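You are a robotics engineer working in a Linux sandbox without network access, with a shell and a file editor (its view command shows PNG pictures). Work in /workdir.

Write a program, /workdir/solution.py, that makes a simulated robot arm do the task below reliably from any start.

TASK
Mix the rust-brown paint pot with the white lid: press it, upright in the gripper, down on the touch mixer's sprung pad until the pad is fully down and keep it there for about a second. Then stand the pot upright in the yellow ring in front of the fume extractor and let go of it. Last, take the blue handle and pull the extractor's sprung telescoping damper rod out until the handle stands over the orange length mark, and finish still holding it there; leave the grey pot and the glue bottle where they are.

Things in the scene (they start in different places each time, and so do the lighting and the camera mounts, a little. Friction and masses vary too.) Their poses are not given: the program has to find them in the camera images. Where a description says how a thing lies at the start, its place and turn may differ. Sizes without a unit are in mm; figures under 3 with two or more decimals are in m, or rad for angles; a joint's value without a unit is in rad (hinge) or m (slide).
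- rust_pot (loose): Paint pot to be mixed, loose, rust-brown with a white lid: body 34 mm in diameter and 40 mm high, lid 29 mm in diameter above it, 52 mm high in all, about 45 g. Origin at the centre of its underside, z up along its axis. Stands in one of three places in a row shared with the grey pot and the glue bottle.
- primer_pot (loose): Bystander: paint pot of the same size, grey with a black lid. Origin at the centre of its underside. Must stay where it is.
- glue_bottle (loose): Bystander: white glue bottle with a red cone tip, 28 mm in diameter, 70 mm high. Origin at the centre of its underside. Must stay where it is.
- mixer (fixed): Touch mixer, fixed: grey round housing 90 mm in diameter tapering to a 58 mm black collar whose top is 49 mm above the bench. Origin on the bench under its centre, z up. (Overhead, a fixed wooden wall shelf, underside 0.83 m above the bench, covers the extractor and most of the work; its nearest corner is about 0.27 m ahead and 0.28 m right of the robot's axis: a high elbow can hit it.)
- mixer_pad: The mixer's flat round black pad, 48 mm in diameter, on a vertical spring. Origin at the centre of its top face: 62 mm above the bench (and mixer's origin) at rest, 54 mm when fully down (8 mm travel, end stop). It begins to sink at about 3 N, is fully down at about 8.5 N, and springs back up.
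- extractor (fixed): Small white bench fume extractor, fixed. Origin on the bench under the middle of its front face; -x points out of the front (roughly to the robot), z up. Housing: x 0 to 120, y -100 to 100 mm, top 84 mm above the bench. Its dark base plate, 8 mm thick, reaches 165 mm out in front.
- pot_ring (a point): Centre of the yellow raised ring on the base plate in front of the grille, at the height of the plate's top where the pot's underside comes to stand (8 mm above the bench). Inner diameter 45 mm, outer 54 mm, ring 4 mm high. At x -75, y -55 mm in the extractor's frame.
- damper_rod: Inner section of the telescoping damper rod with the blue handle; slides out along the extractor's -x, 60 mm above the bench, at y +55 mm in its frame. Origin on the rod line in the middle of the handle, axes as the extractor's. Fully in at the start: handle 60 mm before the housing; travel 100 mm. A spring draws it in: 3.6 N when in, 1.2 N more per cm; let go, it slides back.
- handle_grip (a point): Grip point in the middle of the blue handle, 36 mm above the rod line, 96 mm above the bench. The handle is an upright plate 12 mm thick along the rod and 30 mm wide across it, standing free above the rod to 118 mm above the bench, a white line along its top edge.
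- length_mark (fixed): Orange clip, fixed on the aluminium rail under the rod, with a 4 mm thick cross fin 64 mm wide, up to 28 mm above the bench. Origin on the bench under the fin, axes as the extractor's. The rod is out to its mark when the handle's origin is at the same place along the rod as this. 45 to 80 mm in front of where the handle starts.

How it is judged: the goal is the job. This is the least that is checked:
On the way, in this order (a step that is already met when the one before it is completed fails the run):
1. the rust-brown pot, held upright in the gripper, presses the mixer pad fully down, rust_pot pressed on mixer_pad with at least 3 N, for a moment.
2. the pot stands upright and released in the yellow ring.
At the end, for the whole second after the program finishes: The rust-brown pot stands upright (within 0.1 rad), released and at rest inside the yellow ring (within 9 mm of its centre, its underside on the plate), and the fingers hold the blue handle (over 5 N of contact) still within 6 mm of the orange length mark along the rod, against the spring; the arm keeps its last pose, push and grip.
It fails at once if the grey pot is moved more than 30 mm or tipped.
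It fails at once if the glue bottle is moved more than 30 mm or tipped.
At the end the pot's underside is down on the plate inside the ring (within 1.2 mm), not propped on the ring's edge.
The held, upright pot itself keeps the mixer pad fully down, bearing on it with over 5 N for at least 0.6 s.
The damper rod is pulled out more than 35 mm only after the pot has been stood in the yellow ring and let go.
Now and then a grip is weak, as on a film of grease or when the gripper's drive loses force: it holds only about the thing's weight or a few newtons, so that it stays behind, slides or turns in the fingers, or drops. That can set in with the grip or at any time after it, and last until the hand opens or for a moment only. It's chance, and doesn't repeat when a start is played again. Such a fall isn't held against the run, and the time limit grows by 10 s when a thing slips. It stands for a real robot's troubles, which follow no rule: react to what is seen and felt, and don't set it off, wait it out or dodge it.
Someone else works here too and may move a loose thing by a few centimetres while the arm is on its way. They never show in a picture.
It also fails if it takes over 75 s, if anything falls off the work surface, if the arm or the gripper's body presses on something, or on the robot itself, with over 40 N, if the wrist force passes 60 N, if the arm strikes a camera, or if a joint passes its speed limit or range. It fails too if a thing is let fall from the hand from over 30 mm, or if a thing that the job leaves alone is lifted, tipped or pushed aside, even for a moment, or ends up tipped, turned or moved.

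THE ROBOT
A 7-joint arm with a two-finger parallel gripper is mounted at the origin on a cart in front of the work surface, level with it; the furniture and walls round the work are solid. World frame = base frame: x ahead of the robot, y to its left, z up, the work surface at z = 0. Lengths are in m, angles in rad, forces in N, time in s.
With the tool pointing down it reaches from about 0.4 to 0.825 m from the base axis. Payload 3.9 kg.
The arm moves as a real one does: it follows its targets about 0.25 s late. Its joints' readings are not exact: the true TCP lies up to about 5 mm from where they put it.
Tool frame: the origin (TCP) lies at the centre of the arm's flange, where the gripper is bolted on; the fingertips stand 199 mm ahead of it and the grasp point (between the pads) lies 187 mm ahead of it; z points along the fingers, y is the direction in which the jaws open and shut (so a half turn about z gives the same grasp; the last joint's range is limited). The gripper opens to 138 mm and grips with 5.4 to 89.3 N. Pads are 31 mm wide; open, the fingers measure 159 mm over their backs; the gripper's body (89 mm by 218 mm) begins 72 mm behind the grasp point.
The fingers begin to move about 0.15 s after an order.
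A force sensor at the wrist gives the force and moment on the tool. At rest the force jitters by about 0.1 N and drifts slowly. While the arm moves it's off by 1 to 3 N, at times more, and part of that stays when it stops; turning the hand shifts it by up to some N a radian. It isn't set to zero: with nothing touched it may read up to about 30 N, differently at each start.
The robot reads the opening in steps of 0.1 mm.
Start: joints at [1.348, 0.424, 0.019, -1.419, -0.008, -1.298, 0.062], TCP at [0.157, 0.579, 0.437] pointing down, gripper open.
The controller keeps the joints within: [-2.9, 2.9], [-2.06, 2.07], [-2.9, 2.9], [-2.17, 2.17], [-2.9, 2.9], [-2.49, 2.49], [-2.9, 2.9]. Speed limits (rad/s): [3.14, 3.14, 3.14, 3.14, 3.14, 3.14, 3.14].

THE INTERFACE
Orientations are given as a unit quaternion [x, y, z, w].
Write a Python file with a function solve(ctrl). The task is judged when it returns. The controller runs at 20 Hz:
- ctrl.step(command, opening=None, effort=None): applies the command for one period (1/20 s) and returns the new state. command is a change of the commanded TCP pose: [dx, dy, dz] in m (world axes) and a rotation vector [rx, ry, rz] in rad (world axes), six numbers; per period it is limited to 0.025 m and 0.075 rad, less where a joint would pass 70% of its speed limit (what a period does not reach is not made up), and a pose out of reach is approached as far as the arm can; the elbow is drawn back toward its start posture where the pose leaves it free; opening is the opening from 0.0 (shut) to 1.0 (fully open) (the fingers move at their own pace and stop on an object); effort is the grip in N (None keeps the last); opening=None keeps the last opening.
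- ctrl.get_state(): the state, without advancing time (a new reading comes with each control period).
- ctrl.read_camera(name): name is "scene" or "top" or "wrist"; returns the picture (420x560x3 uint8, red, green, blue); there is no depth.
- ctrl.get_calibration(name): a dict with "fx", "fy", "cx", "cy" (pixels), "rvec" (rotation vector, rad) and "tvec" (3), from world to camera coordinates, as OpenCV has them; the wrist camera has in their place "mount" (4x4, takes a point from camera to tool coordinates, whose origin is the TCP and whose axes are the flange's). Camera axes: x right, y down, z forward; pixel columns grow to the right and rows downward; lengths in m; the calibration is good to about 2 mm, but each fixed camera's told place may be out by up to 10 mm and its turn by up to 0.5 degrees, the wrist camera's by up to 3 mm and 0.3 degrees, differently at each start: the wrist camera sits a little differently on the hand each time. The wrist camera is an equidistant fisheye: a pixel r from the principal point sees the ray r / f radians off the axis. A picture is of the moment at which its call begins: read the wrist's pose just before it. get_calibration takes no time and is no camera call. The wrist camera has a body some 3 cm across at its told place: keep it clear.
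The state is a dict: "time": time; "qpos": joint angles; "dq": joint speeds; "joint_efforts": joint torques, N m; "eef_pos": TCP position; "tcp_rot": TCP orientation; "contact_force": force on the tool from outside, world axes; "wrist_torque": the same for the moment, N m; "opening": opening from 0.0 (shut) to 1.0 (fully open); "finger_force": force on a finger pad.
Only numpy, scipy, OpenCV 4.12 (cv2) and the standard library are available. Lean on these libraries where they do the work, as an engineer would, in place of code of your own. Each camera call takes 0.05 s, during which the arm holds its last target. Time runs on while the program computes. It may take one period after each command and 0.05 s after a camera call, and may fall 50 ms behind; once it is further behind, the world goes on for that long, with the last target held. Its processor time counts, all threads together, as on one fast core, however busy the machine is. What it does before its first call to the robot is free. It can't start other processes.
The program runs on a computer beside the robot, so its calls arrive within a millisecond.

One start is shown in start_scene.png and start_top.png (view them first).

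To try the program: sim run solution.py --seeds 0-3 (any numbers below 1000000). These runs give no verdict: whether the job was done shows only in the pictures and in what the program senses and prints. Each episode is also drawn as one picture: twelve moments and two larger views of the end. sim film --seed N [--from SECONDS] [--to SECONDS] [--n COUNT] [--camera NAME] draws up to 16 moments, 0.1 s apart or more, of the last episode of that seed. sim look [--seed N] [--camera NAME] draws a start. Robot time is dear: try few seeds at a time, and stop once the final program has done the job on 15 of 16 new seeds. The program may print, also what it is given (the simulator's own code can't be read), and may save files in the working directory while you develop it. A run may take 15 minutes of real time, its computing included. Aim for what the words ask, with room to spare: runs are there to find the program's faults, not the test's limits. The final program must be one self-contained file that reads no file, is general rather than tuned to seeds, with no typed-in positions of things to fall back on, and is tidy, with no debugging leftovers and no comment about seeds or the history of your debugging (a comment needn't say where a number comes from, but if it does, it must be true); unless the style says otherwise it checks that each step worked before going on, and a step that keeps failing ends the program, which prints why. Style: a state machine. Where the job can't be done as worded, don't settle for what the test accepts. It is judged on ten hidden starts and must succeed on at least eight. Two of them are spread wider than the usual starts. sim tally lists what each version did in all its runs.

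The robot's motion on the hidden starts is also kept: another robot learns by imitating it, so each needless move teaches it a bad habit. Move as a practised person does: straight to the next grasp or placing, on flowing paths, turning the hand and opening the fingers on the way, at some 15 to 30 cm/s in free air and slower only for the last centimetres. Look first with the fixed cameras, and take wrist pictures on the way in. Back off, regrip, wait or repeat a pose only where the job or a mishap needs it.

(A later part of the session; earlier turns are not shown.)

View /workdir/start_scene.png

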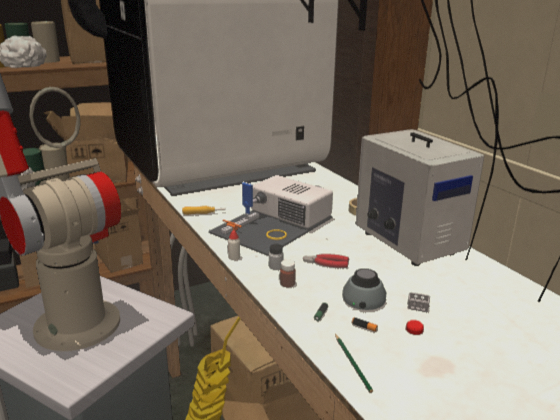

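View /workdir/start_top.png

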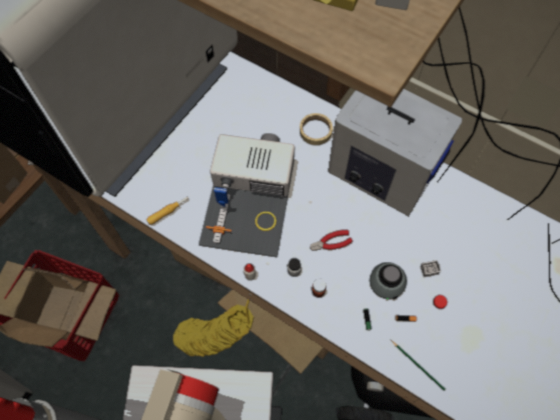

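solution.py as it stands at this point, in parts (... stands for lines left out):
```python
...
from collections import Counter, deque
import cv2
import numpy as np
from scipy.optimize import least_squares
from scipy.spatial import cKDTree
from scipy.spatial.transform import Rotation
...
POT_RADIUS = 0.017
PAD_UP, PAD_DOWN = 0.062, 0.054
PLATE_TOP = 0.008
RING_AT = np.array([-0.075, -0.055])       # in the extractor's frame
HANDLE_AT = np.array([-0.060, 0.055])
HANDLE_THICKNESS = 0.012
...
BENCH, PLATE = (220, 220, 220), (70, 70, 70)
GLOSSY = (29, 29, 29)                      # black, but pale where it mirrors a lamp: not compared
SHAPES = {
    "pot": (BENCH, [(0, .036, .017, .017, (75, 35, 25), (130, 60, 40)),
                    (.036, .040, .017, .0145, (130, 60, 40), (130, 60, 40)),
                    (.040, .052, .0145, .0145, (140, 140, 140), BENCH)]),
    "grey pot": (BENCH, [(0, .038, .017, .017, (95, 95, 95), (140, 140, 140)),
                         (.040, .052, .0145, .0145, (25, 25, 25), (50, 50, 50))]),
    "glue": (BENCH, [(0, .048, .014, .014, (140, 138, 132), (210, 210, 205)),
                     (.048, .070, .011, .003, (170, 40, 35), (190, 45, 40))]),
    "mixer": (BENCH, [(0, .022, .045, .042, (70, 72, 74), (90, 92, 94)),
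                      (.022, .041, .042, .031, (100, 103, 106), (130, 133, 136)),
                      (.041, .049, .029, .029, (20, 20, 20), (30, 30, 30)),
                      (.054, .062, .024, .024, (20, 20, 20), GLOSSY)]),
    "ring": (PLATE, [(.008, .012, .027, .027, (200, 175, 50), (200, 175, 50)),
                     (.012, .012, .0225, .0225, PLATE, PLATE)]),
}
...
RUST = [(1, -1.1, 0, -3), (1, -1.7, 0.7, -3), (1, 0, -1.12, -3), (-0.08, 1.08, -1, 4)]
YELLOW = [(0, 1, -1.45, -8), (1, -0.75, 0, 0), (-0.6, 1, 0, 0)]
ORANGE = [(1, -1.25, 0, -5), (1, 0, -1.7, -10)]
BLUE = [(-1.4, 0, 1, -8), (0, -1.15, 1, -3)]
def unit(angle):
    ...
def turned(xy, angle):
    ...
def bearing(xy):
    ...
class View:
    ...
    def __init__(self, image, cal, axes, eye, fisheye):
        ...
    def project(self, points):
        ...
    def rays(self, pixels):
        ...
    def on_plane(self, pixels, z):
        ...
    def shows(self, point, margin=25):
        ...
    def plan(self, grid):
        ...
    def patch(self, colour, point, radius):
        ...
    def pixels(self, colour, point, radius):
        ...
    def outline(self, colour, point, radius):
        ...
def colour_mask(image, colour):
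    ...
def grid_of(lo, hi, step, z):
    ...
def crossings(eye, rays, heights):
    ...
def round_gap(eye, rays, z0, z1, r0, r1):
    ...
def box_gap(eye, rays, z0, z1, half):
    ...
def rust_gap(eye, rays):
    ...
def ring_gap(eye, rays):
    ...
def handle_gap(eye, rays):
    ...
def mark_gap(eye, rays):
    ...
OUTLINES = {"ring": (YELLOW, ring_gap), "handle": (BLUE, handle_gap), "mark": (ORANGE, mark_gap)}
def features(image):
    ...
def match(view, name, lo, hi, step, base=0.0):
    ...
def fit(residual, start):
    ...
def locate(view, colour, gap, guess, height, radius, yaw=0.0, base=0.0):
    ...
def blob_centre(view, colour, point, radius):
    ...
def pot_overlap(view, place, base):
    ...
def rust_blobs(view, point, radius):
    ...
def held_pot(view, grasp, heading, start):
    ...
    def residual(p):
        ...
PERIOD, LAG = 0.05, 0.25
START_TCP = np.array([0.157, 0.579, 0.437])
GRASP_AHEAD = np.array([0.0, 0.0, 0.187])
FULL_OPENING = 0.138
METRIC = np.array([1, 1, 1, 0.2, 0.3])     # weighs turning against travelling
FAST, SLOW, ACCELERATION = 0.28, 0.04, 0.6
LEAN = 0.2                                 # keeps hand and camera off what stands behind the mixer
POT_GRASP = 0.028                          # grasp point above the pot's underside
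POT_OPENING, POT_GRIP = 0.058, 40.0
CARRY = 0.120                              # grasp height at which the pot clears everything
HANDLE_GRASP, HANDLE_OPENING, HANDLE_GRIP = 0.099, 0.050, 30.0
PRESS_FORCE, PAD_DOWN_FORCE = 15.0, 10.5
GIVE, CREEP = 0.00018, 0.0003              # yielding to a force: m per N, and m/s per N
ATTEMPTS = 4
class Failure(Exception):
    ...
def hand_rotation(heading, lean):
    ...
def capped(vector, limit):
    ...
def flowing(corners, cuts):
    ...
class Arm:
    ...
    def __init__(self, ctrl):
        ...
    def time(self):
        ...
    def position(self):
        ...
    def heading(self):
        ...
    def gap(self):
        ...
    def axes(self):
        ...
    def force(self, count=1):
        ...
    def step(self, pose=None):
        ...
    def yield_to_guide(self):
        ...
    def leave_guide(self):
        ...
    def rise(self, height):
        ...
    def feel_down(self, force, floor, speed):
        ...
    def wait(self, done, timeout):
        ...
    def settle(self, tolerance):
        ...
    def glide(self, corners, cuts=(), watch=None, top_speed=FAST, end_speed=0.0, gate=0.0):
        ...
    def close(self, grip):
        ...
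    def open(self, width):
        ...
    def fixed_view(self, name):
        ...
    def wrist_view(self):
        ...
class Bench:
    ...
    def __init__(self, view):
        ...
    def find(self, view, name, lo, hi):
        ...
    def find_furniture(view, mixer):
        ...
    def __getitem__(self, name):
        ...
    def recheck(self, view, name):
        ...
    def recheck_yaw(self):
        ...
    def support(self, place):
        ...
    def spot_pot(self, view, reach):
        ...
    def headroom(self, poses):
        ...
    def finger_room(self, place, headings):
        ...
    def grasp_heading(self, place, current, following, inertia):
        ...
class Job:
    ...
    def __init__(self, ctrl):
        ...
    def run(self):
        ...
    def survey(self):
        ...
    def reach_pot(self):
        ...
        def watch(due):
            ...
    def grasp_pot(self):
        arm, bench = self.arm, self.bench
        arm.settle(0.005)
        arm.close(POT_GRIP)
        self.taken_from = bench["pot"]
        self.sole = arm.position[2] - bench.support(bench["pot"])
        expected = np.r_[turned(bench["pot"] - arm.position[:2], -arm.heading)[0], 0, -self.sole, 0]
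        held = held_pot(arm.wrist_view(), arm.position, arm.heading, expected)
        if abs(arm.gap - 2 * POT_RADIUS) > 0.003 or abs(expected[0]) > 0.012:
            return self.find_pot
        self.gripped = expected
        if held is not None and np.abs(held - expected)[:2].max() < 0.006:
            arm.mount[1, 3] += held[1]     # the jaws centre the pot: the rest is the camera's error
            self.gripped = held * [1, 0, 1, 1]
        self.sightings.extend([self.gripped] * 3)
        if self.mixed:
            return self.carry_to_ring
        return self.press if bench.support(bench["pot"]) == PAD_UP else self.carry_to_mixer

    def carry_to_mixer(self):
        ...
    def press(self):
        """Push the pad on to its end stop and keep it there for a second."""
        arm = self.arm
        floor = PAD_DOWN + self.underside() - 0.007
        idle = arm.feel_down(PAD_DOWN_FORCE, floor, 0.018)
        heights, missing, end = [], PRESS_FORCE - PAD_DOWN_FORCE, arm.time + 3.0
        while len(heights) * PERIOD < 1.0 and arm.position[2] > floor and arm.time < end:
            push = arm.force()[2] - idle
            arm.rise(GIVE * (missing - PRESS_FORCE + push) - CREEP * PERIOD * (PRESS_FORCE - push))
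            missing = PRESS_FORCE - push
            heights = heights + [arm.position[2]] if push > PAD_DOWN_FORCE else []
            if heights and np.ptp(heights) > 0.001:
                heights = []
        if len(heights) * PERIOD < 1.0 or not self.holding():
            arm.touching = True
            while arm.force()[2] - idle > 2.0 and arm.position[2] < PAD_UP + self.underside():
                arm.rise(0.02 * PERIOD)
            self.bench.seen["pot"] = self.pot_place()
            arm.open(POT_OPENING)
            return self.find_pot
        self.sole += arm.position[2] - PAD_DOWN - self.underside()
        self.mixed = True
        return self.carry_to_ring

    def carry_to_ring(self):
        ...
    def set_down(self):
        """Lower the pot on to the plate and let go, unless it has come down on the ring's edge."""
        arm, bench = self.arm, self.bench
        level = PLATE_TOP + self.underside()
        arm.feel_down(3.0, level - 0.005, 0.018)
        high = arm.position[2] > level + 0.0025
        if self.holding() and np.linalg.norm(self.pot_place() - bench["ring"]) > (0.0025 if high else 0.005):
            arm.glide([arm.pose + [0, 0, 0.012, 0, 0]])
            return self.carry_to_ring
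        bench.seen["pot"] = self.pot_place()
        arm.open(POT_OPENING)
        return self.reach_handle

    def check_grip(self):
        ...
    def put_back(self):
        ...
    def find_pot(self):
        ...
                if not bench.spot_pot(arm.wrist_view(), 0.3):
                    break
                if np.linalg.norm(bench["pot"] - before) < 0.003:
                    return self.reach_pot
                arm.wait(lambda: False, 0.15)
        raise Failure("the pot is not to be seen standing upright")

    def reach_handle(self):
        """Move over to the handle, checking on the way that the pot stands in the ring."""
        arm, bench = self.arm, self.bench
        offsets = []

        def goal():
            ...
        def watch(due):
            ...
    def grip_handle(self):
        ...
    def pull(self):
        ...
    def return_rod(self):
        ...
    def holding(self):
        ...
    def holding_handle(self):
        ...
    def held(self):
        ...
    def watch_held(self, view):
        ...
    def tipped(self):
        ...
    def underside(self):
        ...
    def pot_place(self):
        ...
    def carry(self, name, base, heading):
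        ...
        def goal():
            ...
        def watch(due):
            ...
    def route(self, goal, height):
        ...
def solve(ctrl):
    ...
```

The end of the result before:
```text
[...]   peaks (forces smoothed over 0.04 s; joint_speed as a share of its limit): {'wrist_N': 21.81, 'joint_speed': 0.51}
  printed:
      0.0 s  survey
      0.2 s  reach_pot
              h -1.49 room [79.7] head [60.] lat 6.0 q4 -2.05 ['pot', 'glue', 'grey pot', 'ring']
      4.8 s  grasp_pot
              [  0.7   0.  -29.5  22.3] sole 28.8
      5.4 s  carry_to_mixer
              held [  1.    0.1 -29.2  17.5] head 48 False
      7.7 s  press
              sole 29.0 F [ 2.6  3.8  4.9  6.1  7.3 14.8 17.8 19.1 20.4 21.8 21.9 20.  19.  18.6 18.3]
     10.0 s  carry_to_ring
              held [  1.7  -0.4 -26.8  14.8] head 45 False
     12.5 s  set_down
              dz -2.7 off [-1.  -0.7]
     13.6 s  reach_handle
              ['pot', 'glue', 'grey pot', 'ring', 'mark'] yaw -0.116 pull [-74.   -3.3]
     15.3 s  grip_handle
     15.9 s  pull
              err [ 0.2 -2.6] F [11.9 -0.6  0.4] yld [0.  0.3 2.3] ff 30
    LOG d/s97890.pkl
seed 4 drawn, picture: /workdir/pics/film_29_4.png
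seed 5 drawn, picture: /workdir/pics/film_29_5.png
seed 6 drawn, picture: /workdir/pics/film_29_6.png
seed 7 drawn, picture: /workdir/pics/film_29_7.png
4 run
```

```bash
cd /workdir; cat > t5.py <<'E'
import pickle,time,sys,glob
exec(open('solution.py').read())
np.set_printoptions(precision=1,suppress=True,linewidth=220)
def wv(s,im,c):
    r=Rotation.from_quat(s['tcp_rot']).as_matrix();M=c['mount']
    return View(im,c,r@M[:3,:3],s['eef_pos']+r@M[:3,3],True)
def gp(s): return s['eef_pos']+Rotation.from_quat(s['tcp_rot']).apply(GRASP_AHEAD)
def span(D,name,k=0):
    T=D['T']+[(1e9,'')];i=[i for i,(t,n) in enumerate(T) if n==name][k];return T[i][0],T[i+1][0]
if __name__=='__main__':
  A=[]
  for f in sorted(glob.glob('d/s*.pkl')):
    D=pickle.load(open(f,'rb'));S=D['S']
    e=[x for x in S if x[4]=='reach_pot'];end=e[-1][3]
    print(f,'lat',np.array([[gp(x[0])[2],np.linalg.norm(gp(x[0])[:2]-end[:2])] for x in e[-14:]]).T*1e3)
    if '26752' in f:
        for st in('press','set_down'):
            e=[x for x in S if x[4]==st][:60];print(np.array([[gp(x[0])[2]*1e3,x[3][2]*1e3,x[0]['contact_force'][2]-e[0][0]['contact_force'][2]] for x in e]).T)
    mix=[x for x in S if x[4]=='press'][-1];mp=gp(mix[0])[:2];o=[]
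    for n,s,im in D['I']:
        if n=='wrist' and s['time']<span(D,'press')[0]:
            v=wv(s,im,D['c']['wrist'])
            if v.shows(np.r_[mp,.025],35): p,sc=match(v,'mixer',mp-.012,mp+.012,.0015);o.append(f'{(p-mp)*1e3}{sc:.2f}')
    print(*o)
    a,b=span(D,'reach_handle');row=[]
    for n,s,im in [x for x in D['I'] if a<x[1]['time']<b][-3:]:
        c=im[200:320,190:350];m=colour_mask(c,BLUE)*255;m2=colour_mask(c,ORANGE)*255;row+=[c,np.dstack([m2,m*0,m]).astype('u1')]
    A.append(cv2.resize(np.hstack(row),None,fx=2,fy=2))
  cv2.imwrite('a.png',np.vstack(A)[...,::-1])
E
python3 t5.py
```

View /workdir/a.png

```text
d/s26752.pkl lat [[112.4 109.3 106.6 101.5  98.7  94.4  87.7  72.3  65.8  59.5  53.4  44.1  40.7  37.8]
 [  2.6   1.    2.6   4.    4.1   5.7   5.6   4.    3.6   3.3   2.4   1.3   0.9   0.8]]
[[105.9 104.3 103.  102.2 101.8 101.3 100.6  99.2  97.6  96.3  94.8  93.2  91.7  90.4  89.3  87.9  87.   86.3  85.8  85.2  84.6  83.9  83.1  82.8  82.7  82.6  82.7  82.7  82.8  82.8  82.8  82.8  82.8  82.8  82.7  82.7
   82.7  82.8  82.8  82.8  82.8  82.7  82.7  82.7  82.7  82.7  82.7  82.7  82.7  82.7  82.7  82.7  82.7]
 [ 98.7  97.8  96.9  96.   95.1  94.2  93.3  92.4  91.5  90.6  89.7  88.8  87.9  87.   86.1  85.2  84.3  83.4  82.5  81.6  80.7  79.8  78.9  78.   82.   83.1  83.6  83.1  82.3  81.6  81.3  81.2  81.4  81.6  81.7  81.8
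   81.7  81.6  81.6  81.5  81.5  81.5  81.5  81.5  81.5  81.5  81.4  81.4  81.4  81.4  81.4  81.4  81.4]
 [  0.   -0.5  -0.7  -0.2   0.3  -0.5   1.    0.2   0.4   0.6  -0.1   0.7   1.    3.7   4.7   4.5   5.2   6.2   6.3   7.    7.4   8.1   8.4  13.6  19.6  21.7  18.6  14.3  10.9   9.4   9.8  11.1  12.4  13.4  13.8  13.8
   13.5  13.2  13.2  13.2  13.4  13.7  13.8  13.9  14.   14.   14.1  14.1  14.2  14.3  14.3  14.4  14.4]]
[[52.8 50.7 49.1 47.7 46.2 44.7 43.4 42.  40.7 39.7 39.4 38.  36.8 37.1 38.4 40.7 43.1 48.2 47.7 47.3 46.8 46.  44.9 43.9 43.  42.1 41.2 40.3 39.4 38.5 37.5 36.8 36.7 36.7 36.7 35.8 35.1 35.1]
 [44.8 43.9 43.  42.1 41.2 40.3 39.4 38.5 37.6 36.7 41.8 44.8 46.8 49.2 51.2 51.9 52.3 44.8 43.9 43.  42.1 41.2 40.3 39.4 38.5 37.6 36.7 35.8 34.9 34.  33.1 32.2 35.8 35.8 35.8 35.8 35.8 35.8]
 [ 0.   0.   0.1  0.6  0.3  0.3  0.8  0.7  0.4  4.1  7.  -0.4  1.6 -0.3 -0.4  1.   1.4  0.6  0.4 -0.1  0.6  0.5  0.2  0.2 -0.   0.4  0.5  0.2  0.3  0.7  1.1  6.7  6.2  8.1  6.8  0.3  0.6  1.2]]
[0. 3.]0.56 [-1.5  3. ]0.57 [-1.5  3. ]0.57 [-1.5  3. ]0.55 [-1.5  3. ]0.53
d/s50641.pkl lat [[150.9 144.8 140.7 135.5 127.8 111.8 102.6  93.1  83.1  65.9  59.5  54.   48.8  39.9]
 [ 54.5  30.6  20.7  13.8   9.6   3.9   5.6   6.8   7.6   8.2   8.3   7.8   6.2   2.7]]
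[ 1.5 -6. ]0.85 [ 0.  -4.5]0.85 [ 0. -3.]0.84 [ 0.  -1.5]0.81 [ 0. -3.]0.81 [ 0. -3.]0.79 [ 0. -3.]0.77 [ 0. -3.]0.77 [ 0. -3.]0.84 [ 0. -3.]0.82 [ 0.  -1.5]0.79 [ 0.  -1.5]0.51 [ 1.5 -1.5]0.47
d/s70402.pkl lat [[148.5 145.  134.8 130.1 123.7 113.9  92.4  83.5  75.1  67.   54.4  49.6  45.2  41.2]
 [ 48.3  36.7  16.6   9.6   3.4   0.1   4.    4.9   5.8   6.3   6.6   5.9   4.8   3.6]]
[-1.5  0. ]0.85 [-1.5  0. ]0.84 [-1.5  0. ]0.80 [-1.5  0. ]0.75 [-1.5  0. ]0.73 [-1.5  0. ]0.76 [-1.5  0. ]0.79 [-1.5  0. ]0.79 [-1.5  0. ]0.79 [-1.5  0. ]0.73 [0.  1.5]0.62 [0. 0.]0.44 [-1.5  1.5]0.44
d/s97890.pkl lat [[150.2 146.9 142.6 129.7 122.7 113.8 102.7  81.8  73.4  65.8  59.   48.2  44.   40.3]
 [ 39.5  29.3  20.7   8.2   2.6   1.2   2.4   4.5   5.    5.7   6.    5.4   4.2   3.3]]
[-3.  -1.5]0.77 [-1.5 -1.5]0.59 [-1.5 -1.5]0.49 [-3.  0.]0.43
```

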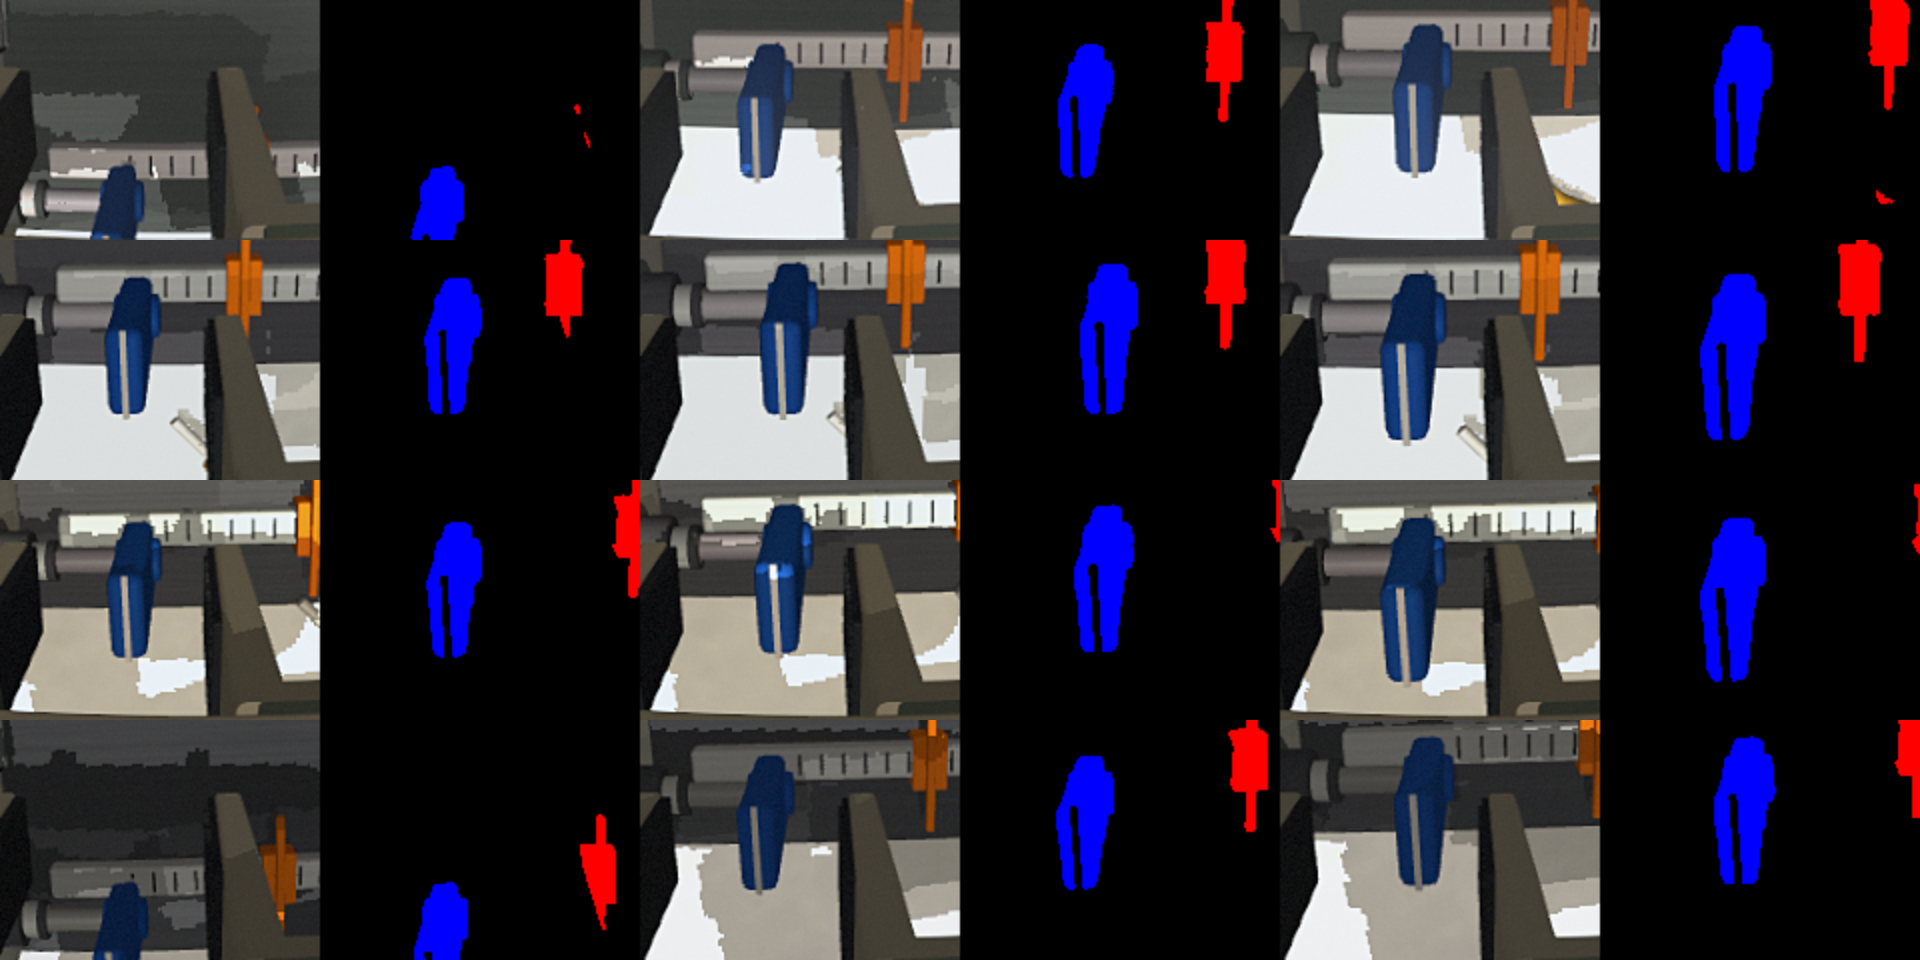

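```bash
cd /workdir; cat > t6.py <<'E'
from t5 import *
for f,st in (('d/s50641.pkl','reach_pot'),('d/s26752.pkl','carry_to_ring'),('d/s70402.pkl','carry_to_ring')):
    D=pickle.load(open(f,'rb'));S=D['S'];b=span(D,st)[1];e=[x for x in S if b-1.3<x[0]['time']<b+.6];end=[x for x in S if x[0]['time']<b][-1][3]
    print(f,st)
    for x in e:
        s=x[0];er=(Rotation.from_quat(s['tcp_rot'])*hand_rotation(*end[3:]).inv()).as_rotvec()
        print(f"{s['time']:.2f} cmd",(x[3][:3]-end[:3])*1e3,'is',(gp(s)-end[:3])*1e3,'rot',er*1e3,np.round(s['dq']*100))
E
python3 t6.py
```

```text
d/s50641.pkl reach_pot
3.83 cmd [ -7.8  92.1 126.4] is [-17.1 154.7 133.5] rot [ 22.   30.8 315.1] [-49.  16.  -1.  11.   7.   7.  -1.]
3.88 cmd [ -6.6  79.4 125.1] is [-16.5 142.2 132.3] rot [ 21.3  28.7 289.5] [-46.  15.  -3.  12.   8.   4.   0.]
3.92 cmd [ -5.5  66.6 123.7] is [-15.5 129.9 131. ] rot [ 20.5  26.5 264. ] [-47.  19.  -1.  16.   9.   6.  -0.]
3.98 cmd [ -4.3  53.8 122.3] is [-13.9 117.4 129.6] rot [ 19.   23.8 239.1] [-47.  20.   0.  18.   9.   5.   0.]
4.08 cmd [ -2.3  30.1 118.4] is [-11.2  91.8 126.9] rot [ 15.9  18.7 186.8] [-48.  19.  -0.  18.   5.   5.   4.]
4.12 cmd [ -1.5  20.7 114.2] is [-11.   79.  125.7] rot [ 14.7  16.8 160.5] [-46.  18.  -1.  18.   6.   1.   5.]
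4.17 cmd [ -0.8  13.  108.6] is [-10.2  66.4 124.3] rot [ 13.4  14.6 134.2] [-45.  23.   0.  21.   8.   7.   7.]
4.22 cmd [ -0.3   7.1 101.5] is [ -9.   53.7 122.2] rot [ 11.1  11.7 108.4] [-44.  23.  -0.  19.   7.   8.   7.]
4.33 cmd [ 0.3  0.6 83.5] is [ -8.8  29.2 116.1] rot [ 6.4  7.8 59.2] [-44.  23.   6.  11.   6.  14.   5.]
4.38 cmd [ 0.4 -0.7 72.3] is [ -9.9  18.1 112. ] rot [ 5.1  6.6 36.8] [-38.  21.   2.   5.   5.  20.   6.]
4.42 cmd [ 0.4 -0.9 59.4] is [-10.1   9.3 106.8] rot [ 1.9  4.9 20. ] [-29.  24.  11.  -0.  15.  29.   2.]
4.47 cmd [ 0.4 -0.8 47.7] is [-8.2  4.9 99.1] rot [2.3 3.  9.4] [-25.  28.  18.  -0.  11.  34.   2.]
4.58 cmd [ 0.2 -0.3 29. ] is [-1.9 -3.5 83.1] rot [-2.8 -6.8 -3.9] [-21.  25.  17. -10.   7.  39.  -0.]
4.62 cmd [ 0.2 -0.2 21.8] is [-2.  -5.4 73.9] rot [-2.3 -6.  -8.8] [-17.  23.  17. -15.   8.  37.  -3.]
4.67 cmd [ 0.1 -0.1 16. ] is [-1.6 -6.8 64.4] rot [ -2.6  -6.5 -11.7] [-17.  25.  19. -15.   8.  44.  -4.]
4.72 cmd [ 0.1 -0.1 11.7] is [-1.4 -7.6 54.4] rot [ -2.7  -6.4 -13.6] [-16.  24.  19. -17.   7.  39.  -3.]
4.83 cmd [ 0.  -0.   7.7] is [-1.9 -8.1 37.2] rot [ -2.1  -5.  -15.9] [-12.  17.  16. -12.   3.  30.  -1.]
4.88 cmd [ 0.  -0.   4.8] is [-2.  -8.2 30.8] rot [ -2.3  -4.7 -15.9] [ -9.  14.  14. -10.   1.  26.  -1.]
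4.92 cmd [ 0.  -0.   2.1] is [-1.4 -7.7 25.3] rot [ -2.8  -5.  -14.4] [-6. 13. 14. -9.  0. 24.  0.]
4.97 cmd [0. 0. 0.] is [-0.7 -6.3 20.1] rot [ -2.3  -4.6 -11.9] [-4. 11. 14. -9. -0. 20. -0.]
5.08 cmd [ 0.  -0.1 -0.7] is [ 0.3 -2.8 11.2] rot [-0.2 -3.4 -7.8] [-2.  9. 11. -6.  0. 15.  4.]
5.12 cmd [ 0.  -0.1 -0.7] is [ 0.7 -1.2  7.9] rot [ 1.  -3.1 -7.2] [-2.  6.  9. -5. -3. 11.  5.]
5.17 cmd [ 0.  -0.1 -0.7] is [ 1.1 -0.   5.4] rot [ 1.1 -2.5 -5.5] [-2.  4.  8. -4. -5.  9.  5.]
5.22 cmd [ 0.  -0.1 -0.7] is [1.4 0.8 3.6] rot [ 0.9 -2.  -4. ] [-2.  3.  7. -3. -6.  7.  5.]
5.28 cmd [ 0.  -0.1 -0.7] is [1.6 1.5 2.4] rot [ 0.7 -1.6 -2.7] [-2.  1.  7. -3. -7.  6.  5.]
5.33 cmd [ 0.  -0.1 -0.7] is [1.7 2.1 1.5] rot [ 0.5 -1.3 -1.8] [-2.  0.  7. -3. -7.  4.  6.]
5.38 cmd [ 0.  -0.1 -0.7] is [1.7 2.4 0.9] rot [ 0.4 -1.  -1. ] [-3. -0.  6. -2. -7.  3.  6.]
5.42 cmd [ 0.  -0.1 -0.7] is [1.8 2.7 0.3] rot [ 0.3 -0.6 -0.3] [-4.  0.  6. -2. -7.  3.  6.]
5.47 cmd [ 0.  -0.1 -0.7] is [ 1.6  2.9 -0.4] rot [0.4 0.1 0.2] [-4.  0.  6. -2. -7.  2.  6.]
5.53 cmd [ 0.  -0.1 -0.7] is [ 1.5  2.8 -0.7] rot [0.3 0.6 0.4] [-4. -1.  7. -2. -6.  7.  3.]
5.58 cmd [ 0.  -0.1 -0.7] is [ 1.7  2.6 -0.7] rot [-0.3  0.5  0.8] [-3. -1.  5. -0. -8.  2.  5.]
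5.62 cmd [ 0.  -0.1 -0.7] is [ 1.9  2.4 -0.8] rot [-1.1  0.7  1.7] [-3. -1.  5. -0. -8.  1.  5.]
d/s26752.pkl carry_to_ring
12.40 cmd [-74.9 -86.1  74.5] is [-110.2 -134.9   72.4] rot [ 13.5   1.7 575.1] [ 54.  23. -14.  26.  -0. -23. 119.]
12.45 cmd [-67.6 -77.   74.5] is [-104.6 -125.    72.4] rot [ 13.5   1.9 541.3] [ 53.  22. -14.  27.   0. -31. 113.]
12.50 cmd [-59.9 -68.1  74.5] is [ -98.8 -115.3   72.6] rot [ 13.1   3.6 505.5] [ 49.  28. -12.  35.   0. -33. 118.]
12.55 cmd [-52.  -59.3  74.5] is [ -91.7 -105.8   72.7] rot [ 11.6   4.5 467.3] [ 44.  29.  -9.  40.   0. -36. 121.]
12.65 cmd [-36.2 -41.8  74.5] is [-76.9 -86.4  72.9] rot [  9.7   4.5 390.2] [ 36.  28.  -3.  41.   5. -33. 102.]
12.70 cmd [-28.4 -33.1  74.5] is [-70.2 -76.9  72.8] rot [ 10.6   4.7 357.4] [ 28.  27.  -4.  42.   5. -41. 101.]
12.75 cmd [-21.4 -25.4  74.5] is [-63.8 -69.3  72.9] rot [  9.7   6.4 318.6] [ 23.  32.  -3.  50.   6. -42. 107.]
12.80 cmd [-15.4 -18.7  74.1] is [-55.9 -61.3  73. ] rot [  9.1   6.  277.3] [ 20.  33.   1.  54.   7. -43. 109.]
12.90 cmd [-6.6 -9.  68.4] is [-40.4 -45.1  73.5] rot [  6.5   4.5 200.5] [ 19.  28.  -0.  47.   5. -35.  87.]
12.95 cmd [-3.5 -5.7 63.2] is [-33.6 -37.4  73.6] rot [  5.3   2.6 171.2] [ 14.  25.   1.  44.  10. -36.  80.]
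13.00 cmd [-1.4 -3.3 56.4] is [-28.1 -31.8  73.3] rot [  3.8   3.1 139.9] [  7.  27.   3.  38.   4. -26.  77.]
13.05 cmd [-0.2 -1.9 47.9] is [-22.9 -26.8  71.2] rot [  2.3   2.9 112. ] [  4.  25.   9.  31.   4. -18.  68.]
13.15 cmd [ 0.3 -1.3 28.3] is [-13.3 -16.6  63.3] rot [ 1.6 -0.4 73. ] [ 1. 22. 13. 15.  3.  7. 46.]
13.20 cmd [ 0.3 -1.2 21.3] is [ -9.3 -13.3  58.5] rot [ 0.7 -3.6 60.2] [-1. 19. 12. 12. -0. -2. 35.]
13.25 cmd [ 0.3 -1.2 15.7] is [ -7.7 -10.6  52.6] rot [ 0.2 -2.2 50.4] [-3. 21. 15. -0.  2. 14. 27.]
13.30 cmd [ 0.3 -1.2 11.5] is [-6.3 -8.  44.6] rot [ 0.9 -0.3 43.1] [-7. 22. 18. -0.  2. 17. 22.]
13.40 cmd [ 0.1 -0.3  7.5] is [-2.  -5.3 31.2] rot [ 1.9 -2.1 33.7] [-9. 15. 15. -0. -0. 22. 14.]
13.45 cmd [ 0.  -0.2  4.9] is [ 0.7 -5.1 26.1] rot [ 2.4 -6.2 30.2] [-9. 10. 13. -4.  0. 27. 11.]
13.50 cmd [ 0.  -0.1  2.2] is [ 2.4 -5.  21.5] rot [ 2.7 -9.7 27.3] [-8.  9. 13. -6. -5. 16. 12.]
13.55 cmd [0. 0. 0.] is [ 1.5 -5.3 17. ] rot [ 2.5 -7.4 24.8] [-8.  7. 14. -9. -7. 13. 10.]
13.65 cmd [-0.1 -0.1 -0.5] is [ 0.2 -6.3  9.3] rot [ 1.6 -4.1 21.3] [-8.  4. 12. -7. -7. 11.  9.]
13.70 cmd [-0.1 -0.1 -1.4] is [-0.3 -6.7  6.6] rot [ 1.2 -3.2 20. ] [-7.  2. 11. -6. -7.  9.  8.]
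13.75 cmd [-0.1 -0.1 -2.3] is [-0.7 -7.1  4.5] rot [ 0.9 -2.4 18.9] [-6.  1. 10. -5. -8.  7.  8.]
13.80 cmd [-0.1 -0.1 -3.2] is [-1.  -7.4  2.9] rot [ 0.7 -2.1 18. ] [-6. -0. 11. -5. -9.  7.  8.]
13.85 cmd [-0.1 -0.1 -4.1] is [-1.2 -7.5  1.5] rot [ 0.5 -1.7 17.3] [-6. -0. 11. -4. -9.  6.  9.]
13.90 cmd [-0.1 -0.1 -5. ] is [-1.4 -7.5 -0. ] rot [ 0.2 -1.3 16.7] [-6.  0. 11. -4. -9.  5.  9.]
13.95 cmd [-0.1 -0.1 -5.9] is [-1.7 -7.3 -1.5] rot [ 0.1 -0.4 16.2] [-6. -0. 11. -4. -9.  4.  9.]
14.00 cmd [-0.1 -0.1 -6.8] is [-1.9 -7.1 -2.8] rot [-0.1  0.4 15.9] [-5. -0. 11. -3. -9.  4.  9.]
14.05 cmd [-0.1 -0.1 -7.7] is [-2.  -6.7 -4.2] rot [-0.3  1.1 15.7] [-5.  0. 11. -3. -9.  4. 10.]
14.10 cmd [-0.1 -0.1 -8.6] is [-2.1 -6.2 -5.5] rot [-0.5  1.8 15.7] [-4.  0. 11. -3. -9.  4. 10.]
14.15 cmd [-0.1 -0.1 -9.5] is [-2.1 -5.7 -6.5] rot [-1.1  2.6 16.2] [ -3.  -1.   9.  -0. -12.  -0.  10.]
14.20 cmd [-0.1 -0.1 -4.4] is [-1.7 -5.2 -6.8] rot [-2.1  2.4 17.2] [ -3.  -0.  10.   0. -11.   1.   9.]
d/s70402.pkl carry_to_ring
11.44 cmd [ -76.7 -105.5   73.7] is [-110.  -151.1   73. ] rot [ 11.7   1.3 491.2] [ 61.  13. -16.  16.  -4. -22. 105.]
11.49 cmd [-69.7 -95.2  73.7] is [-104.3 -139.9   73. ] rot [ 12.4   1.6 461.2] [ 55.  18. -15.  22.  -4. -24. 113.]
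11.54 cmd [-62.4 -85.   73.7] is [ -98.5 -129.6   73. ] rot [ 12.1   2.5 427.4] [ 52.  19. -12.  26.  -1. -29. 114.]
11.64 cmd [-47.1 -65.2  73.7] is [ -85.2 -108.1   73. ] rot [ 11.6   2.1 361.4] [ 47.  20.  -7.  30.  -0. -26.  99.]
11.69 cmd [-39.4 -55.3  73.7] is [-78.8 -97.1  73. ] rot [ 12.2   2.5 335.3] [ 41.  20.  -5.  31.   2. -33.  96.]
11.74 cmd [-31.7 -45.3  73.7] is [-72.6 -87.8  73.1] rot [ 11.2   3.9 304.3] [ 38.  25.  -7.  39.  -0. -34. 102.]
11.79 cmd [-24.1 -35.6  73.7] is [-65.4 -78.7  73.3] rot [  9.9   4.5 270.6] [ 35.  27.  -3.  44.  -0. -37. 104.]
11.89 cmd [-11.7 -19.7  73.1] is [-50.  -59.8  73.6] rot [  7.    4.8 206.8] [ 31.  26.   1.  43.   3. -33.  87.]
11.94 cmd [ -6.8 -13.5  70.9] is [-43.  -49.9  73.6] rot [  6.5   4.3 180.6] [ 30.  24.  -1.  43.   3. -40.  86.]
11.99 cmd [-3.  -8.5 67. ] is [-36.5 -40.1  73.7] rot [  6.2   5.5 153. ] [ 27.  27.   1.  46.   4. -36.  84.]
12.04 cmd [-0.2 -4.9 61.6] is [-29.2 -31.2  73.2] rot [  5.5   4.  125.6] [ 22.  26.  -0.  42.   3. -27.  79.]
12.14 cmd [ 2.9 -1.1 47.1] is [-17.  -19.4  70.9] rot [ 0.8 -0.7 77.3] [ 12.  22.   4.  27.   2. -10.  57.]
12.19 cmd [ 3.2 -0.7 37.8] is [-11.9 -14.   68.4] rot [-0.  -3.8 60.5] [ 10.  20.   6.  22.   2. -10.  48.]
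12.24 cmd [ 3.2 -0.6 28.8] is [-8.2 -9.4 64.7] rot [-0.4 -4.7 46.4] [ 6. 21.  8. 13.  1.  2. 41.]
12.29 cmd [ 3.2 -0.6 21.5] is [-6.2 -5.6 58.7] rot [-0.4 -2.4 34.8] [ 2. 21. 10.  2.  1.  8. 33.]
12.39 cmd [ 1.  -0.3 11.8] is [-3.4 -0.8 44.1] rot [-0.3  1.2 20. ] [-1. 20. 10. -0.  1. 19. 19.]
12.44 cmd [ 0.6 -0.2  8.7] is [-1.2  1.1 37.9] rot [ 0.1 -0.2 16.4] [-2. 16.  9.  0. -0. 20. 15.]
12.49 cmd [ 0.4 -0.2  6.7] is [ 1.6  2.2 32.5] rot [ 0.3 -4.3 13.9] [-4. 14.  9.  0. -0. 23. 12.]
12.54 cmd [ 0.2 -0.1  4. ] is [ 4.3  2.6 27.3] rot [ 0.8 -9.8 11.6] [-5. 12.  9. -4.  1. 18.  9.]
12.64 cmd [0. 0. 0.] is [ 2.4  2.7 16.8] rot [ 2.4 -6.   5.6] [ -6.   8.   9. -10.  -5.  13.   7.]
12.69 cmd [-0.   0.  -1.3] is [ 1.5  2.  12.9] rot [ 1.8 -4.4  4. ] [-5.  5.  7. -8. -6. 12.  6.]
12.74 cmd [-0.   0.  -2.2] is [1.  1.3 9.8] rot [ 1.  -4.1  3.1] [-5.  5.  7. -7. -6. 12.  6.]
12.79 cmd [-0.   0.  -3.1] is [0.5 0.8 6.7] rot [ 0.7 -3.5  2.3] [-5.  4.  8. -7. -6.  9.  6.]
12.84 cmd [-0.  0. -4.] is [-0.1  0.5  4.1] rot [ 0.5 -2.3  1.6] [-5.  3.  8. -6. -6.  8.  6.]
12.89 cmd [-0.   0.  -4.9] is [-0.5  0.3  2.1] rot [ 0.4 -1.9  1.2] [-5.  2.  8. -5. -7.  7.  6.]
12.94 cmd [-0.   0.  -5.8] is [-0.7  0.2  0.4] rot [ 0.3 -1.6  1.1] [-5.  1.  8. -4. -7.  6.  6.]
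12.99 cmd [-0.   0.  -6.7] is [-0.9  0.1 -1. ] rot [ 0.2 -1.4  1. ] [-5.  1.  8. -4. -7.  5.  5.]
13.04 cmd [-0.   0.  -7.6] is [-1.   0.  -2.3] rot [ 0.1 -1.1  1. ] [-5.  1.  8. -4. -7.  5.  6.]
13.09 cmd [-0.   0.  -8.5] is [-1.1 -0.  -3.4] rot [ 0.1 -1.   1. ] [-4.  0.  8. -3. -7.  4.  6.]
13.14 cmd [-0.   0.  -9.4] is [-1.1 -0.  -4.5] rot [ 0.  -0.8  1.1] [-4.  1.  8. -3. -7.  4.  6.]
13.19 cmd [ -0.    0.  -10.3] is [-1.2 -0.  -5.5] rot [ 0.  -0.7  1.2] [-4. -0.  8. -3. -6.  4.  6.]
13.24 cmd [ -0.    0.  -11.2] is [-1.2  0.  -6.5] rot [-0.  -0.6  1.2] [-4.  0.  7. -2. -6.  4.  5.]
```

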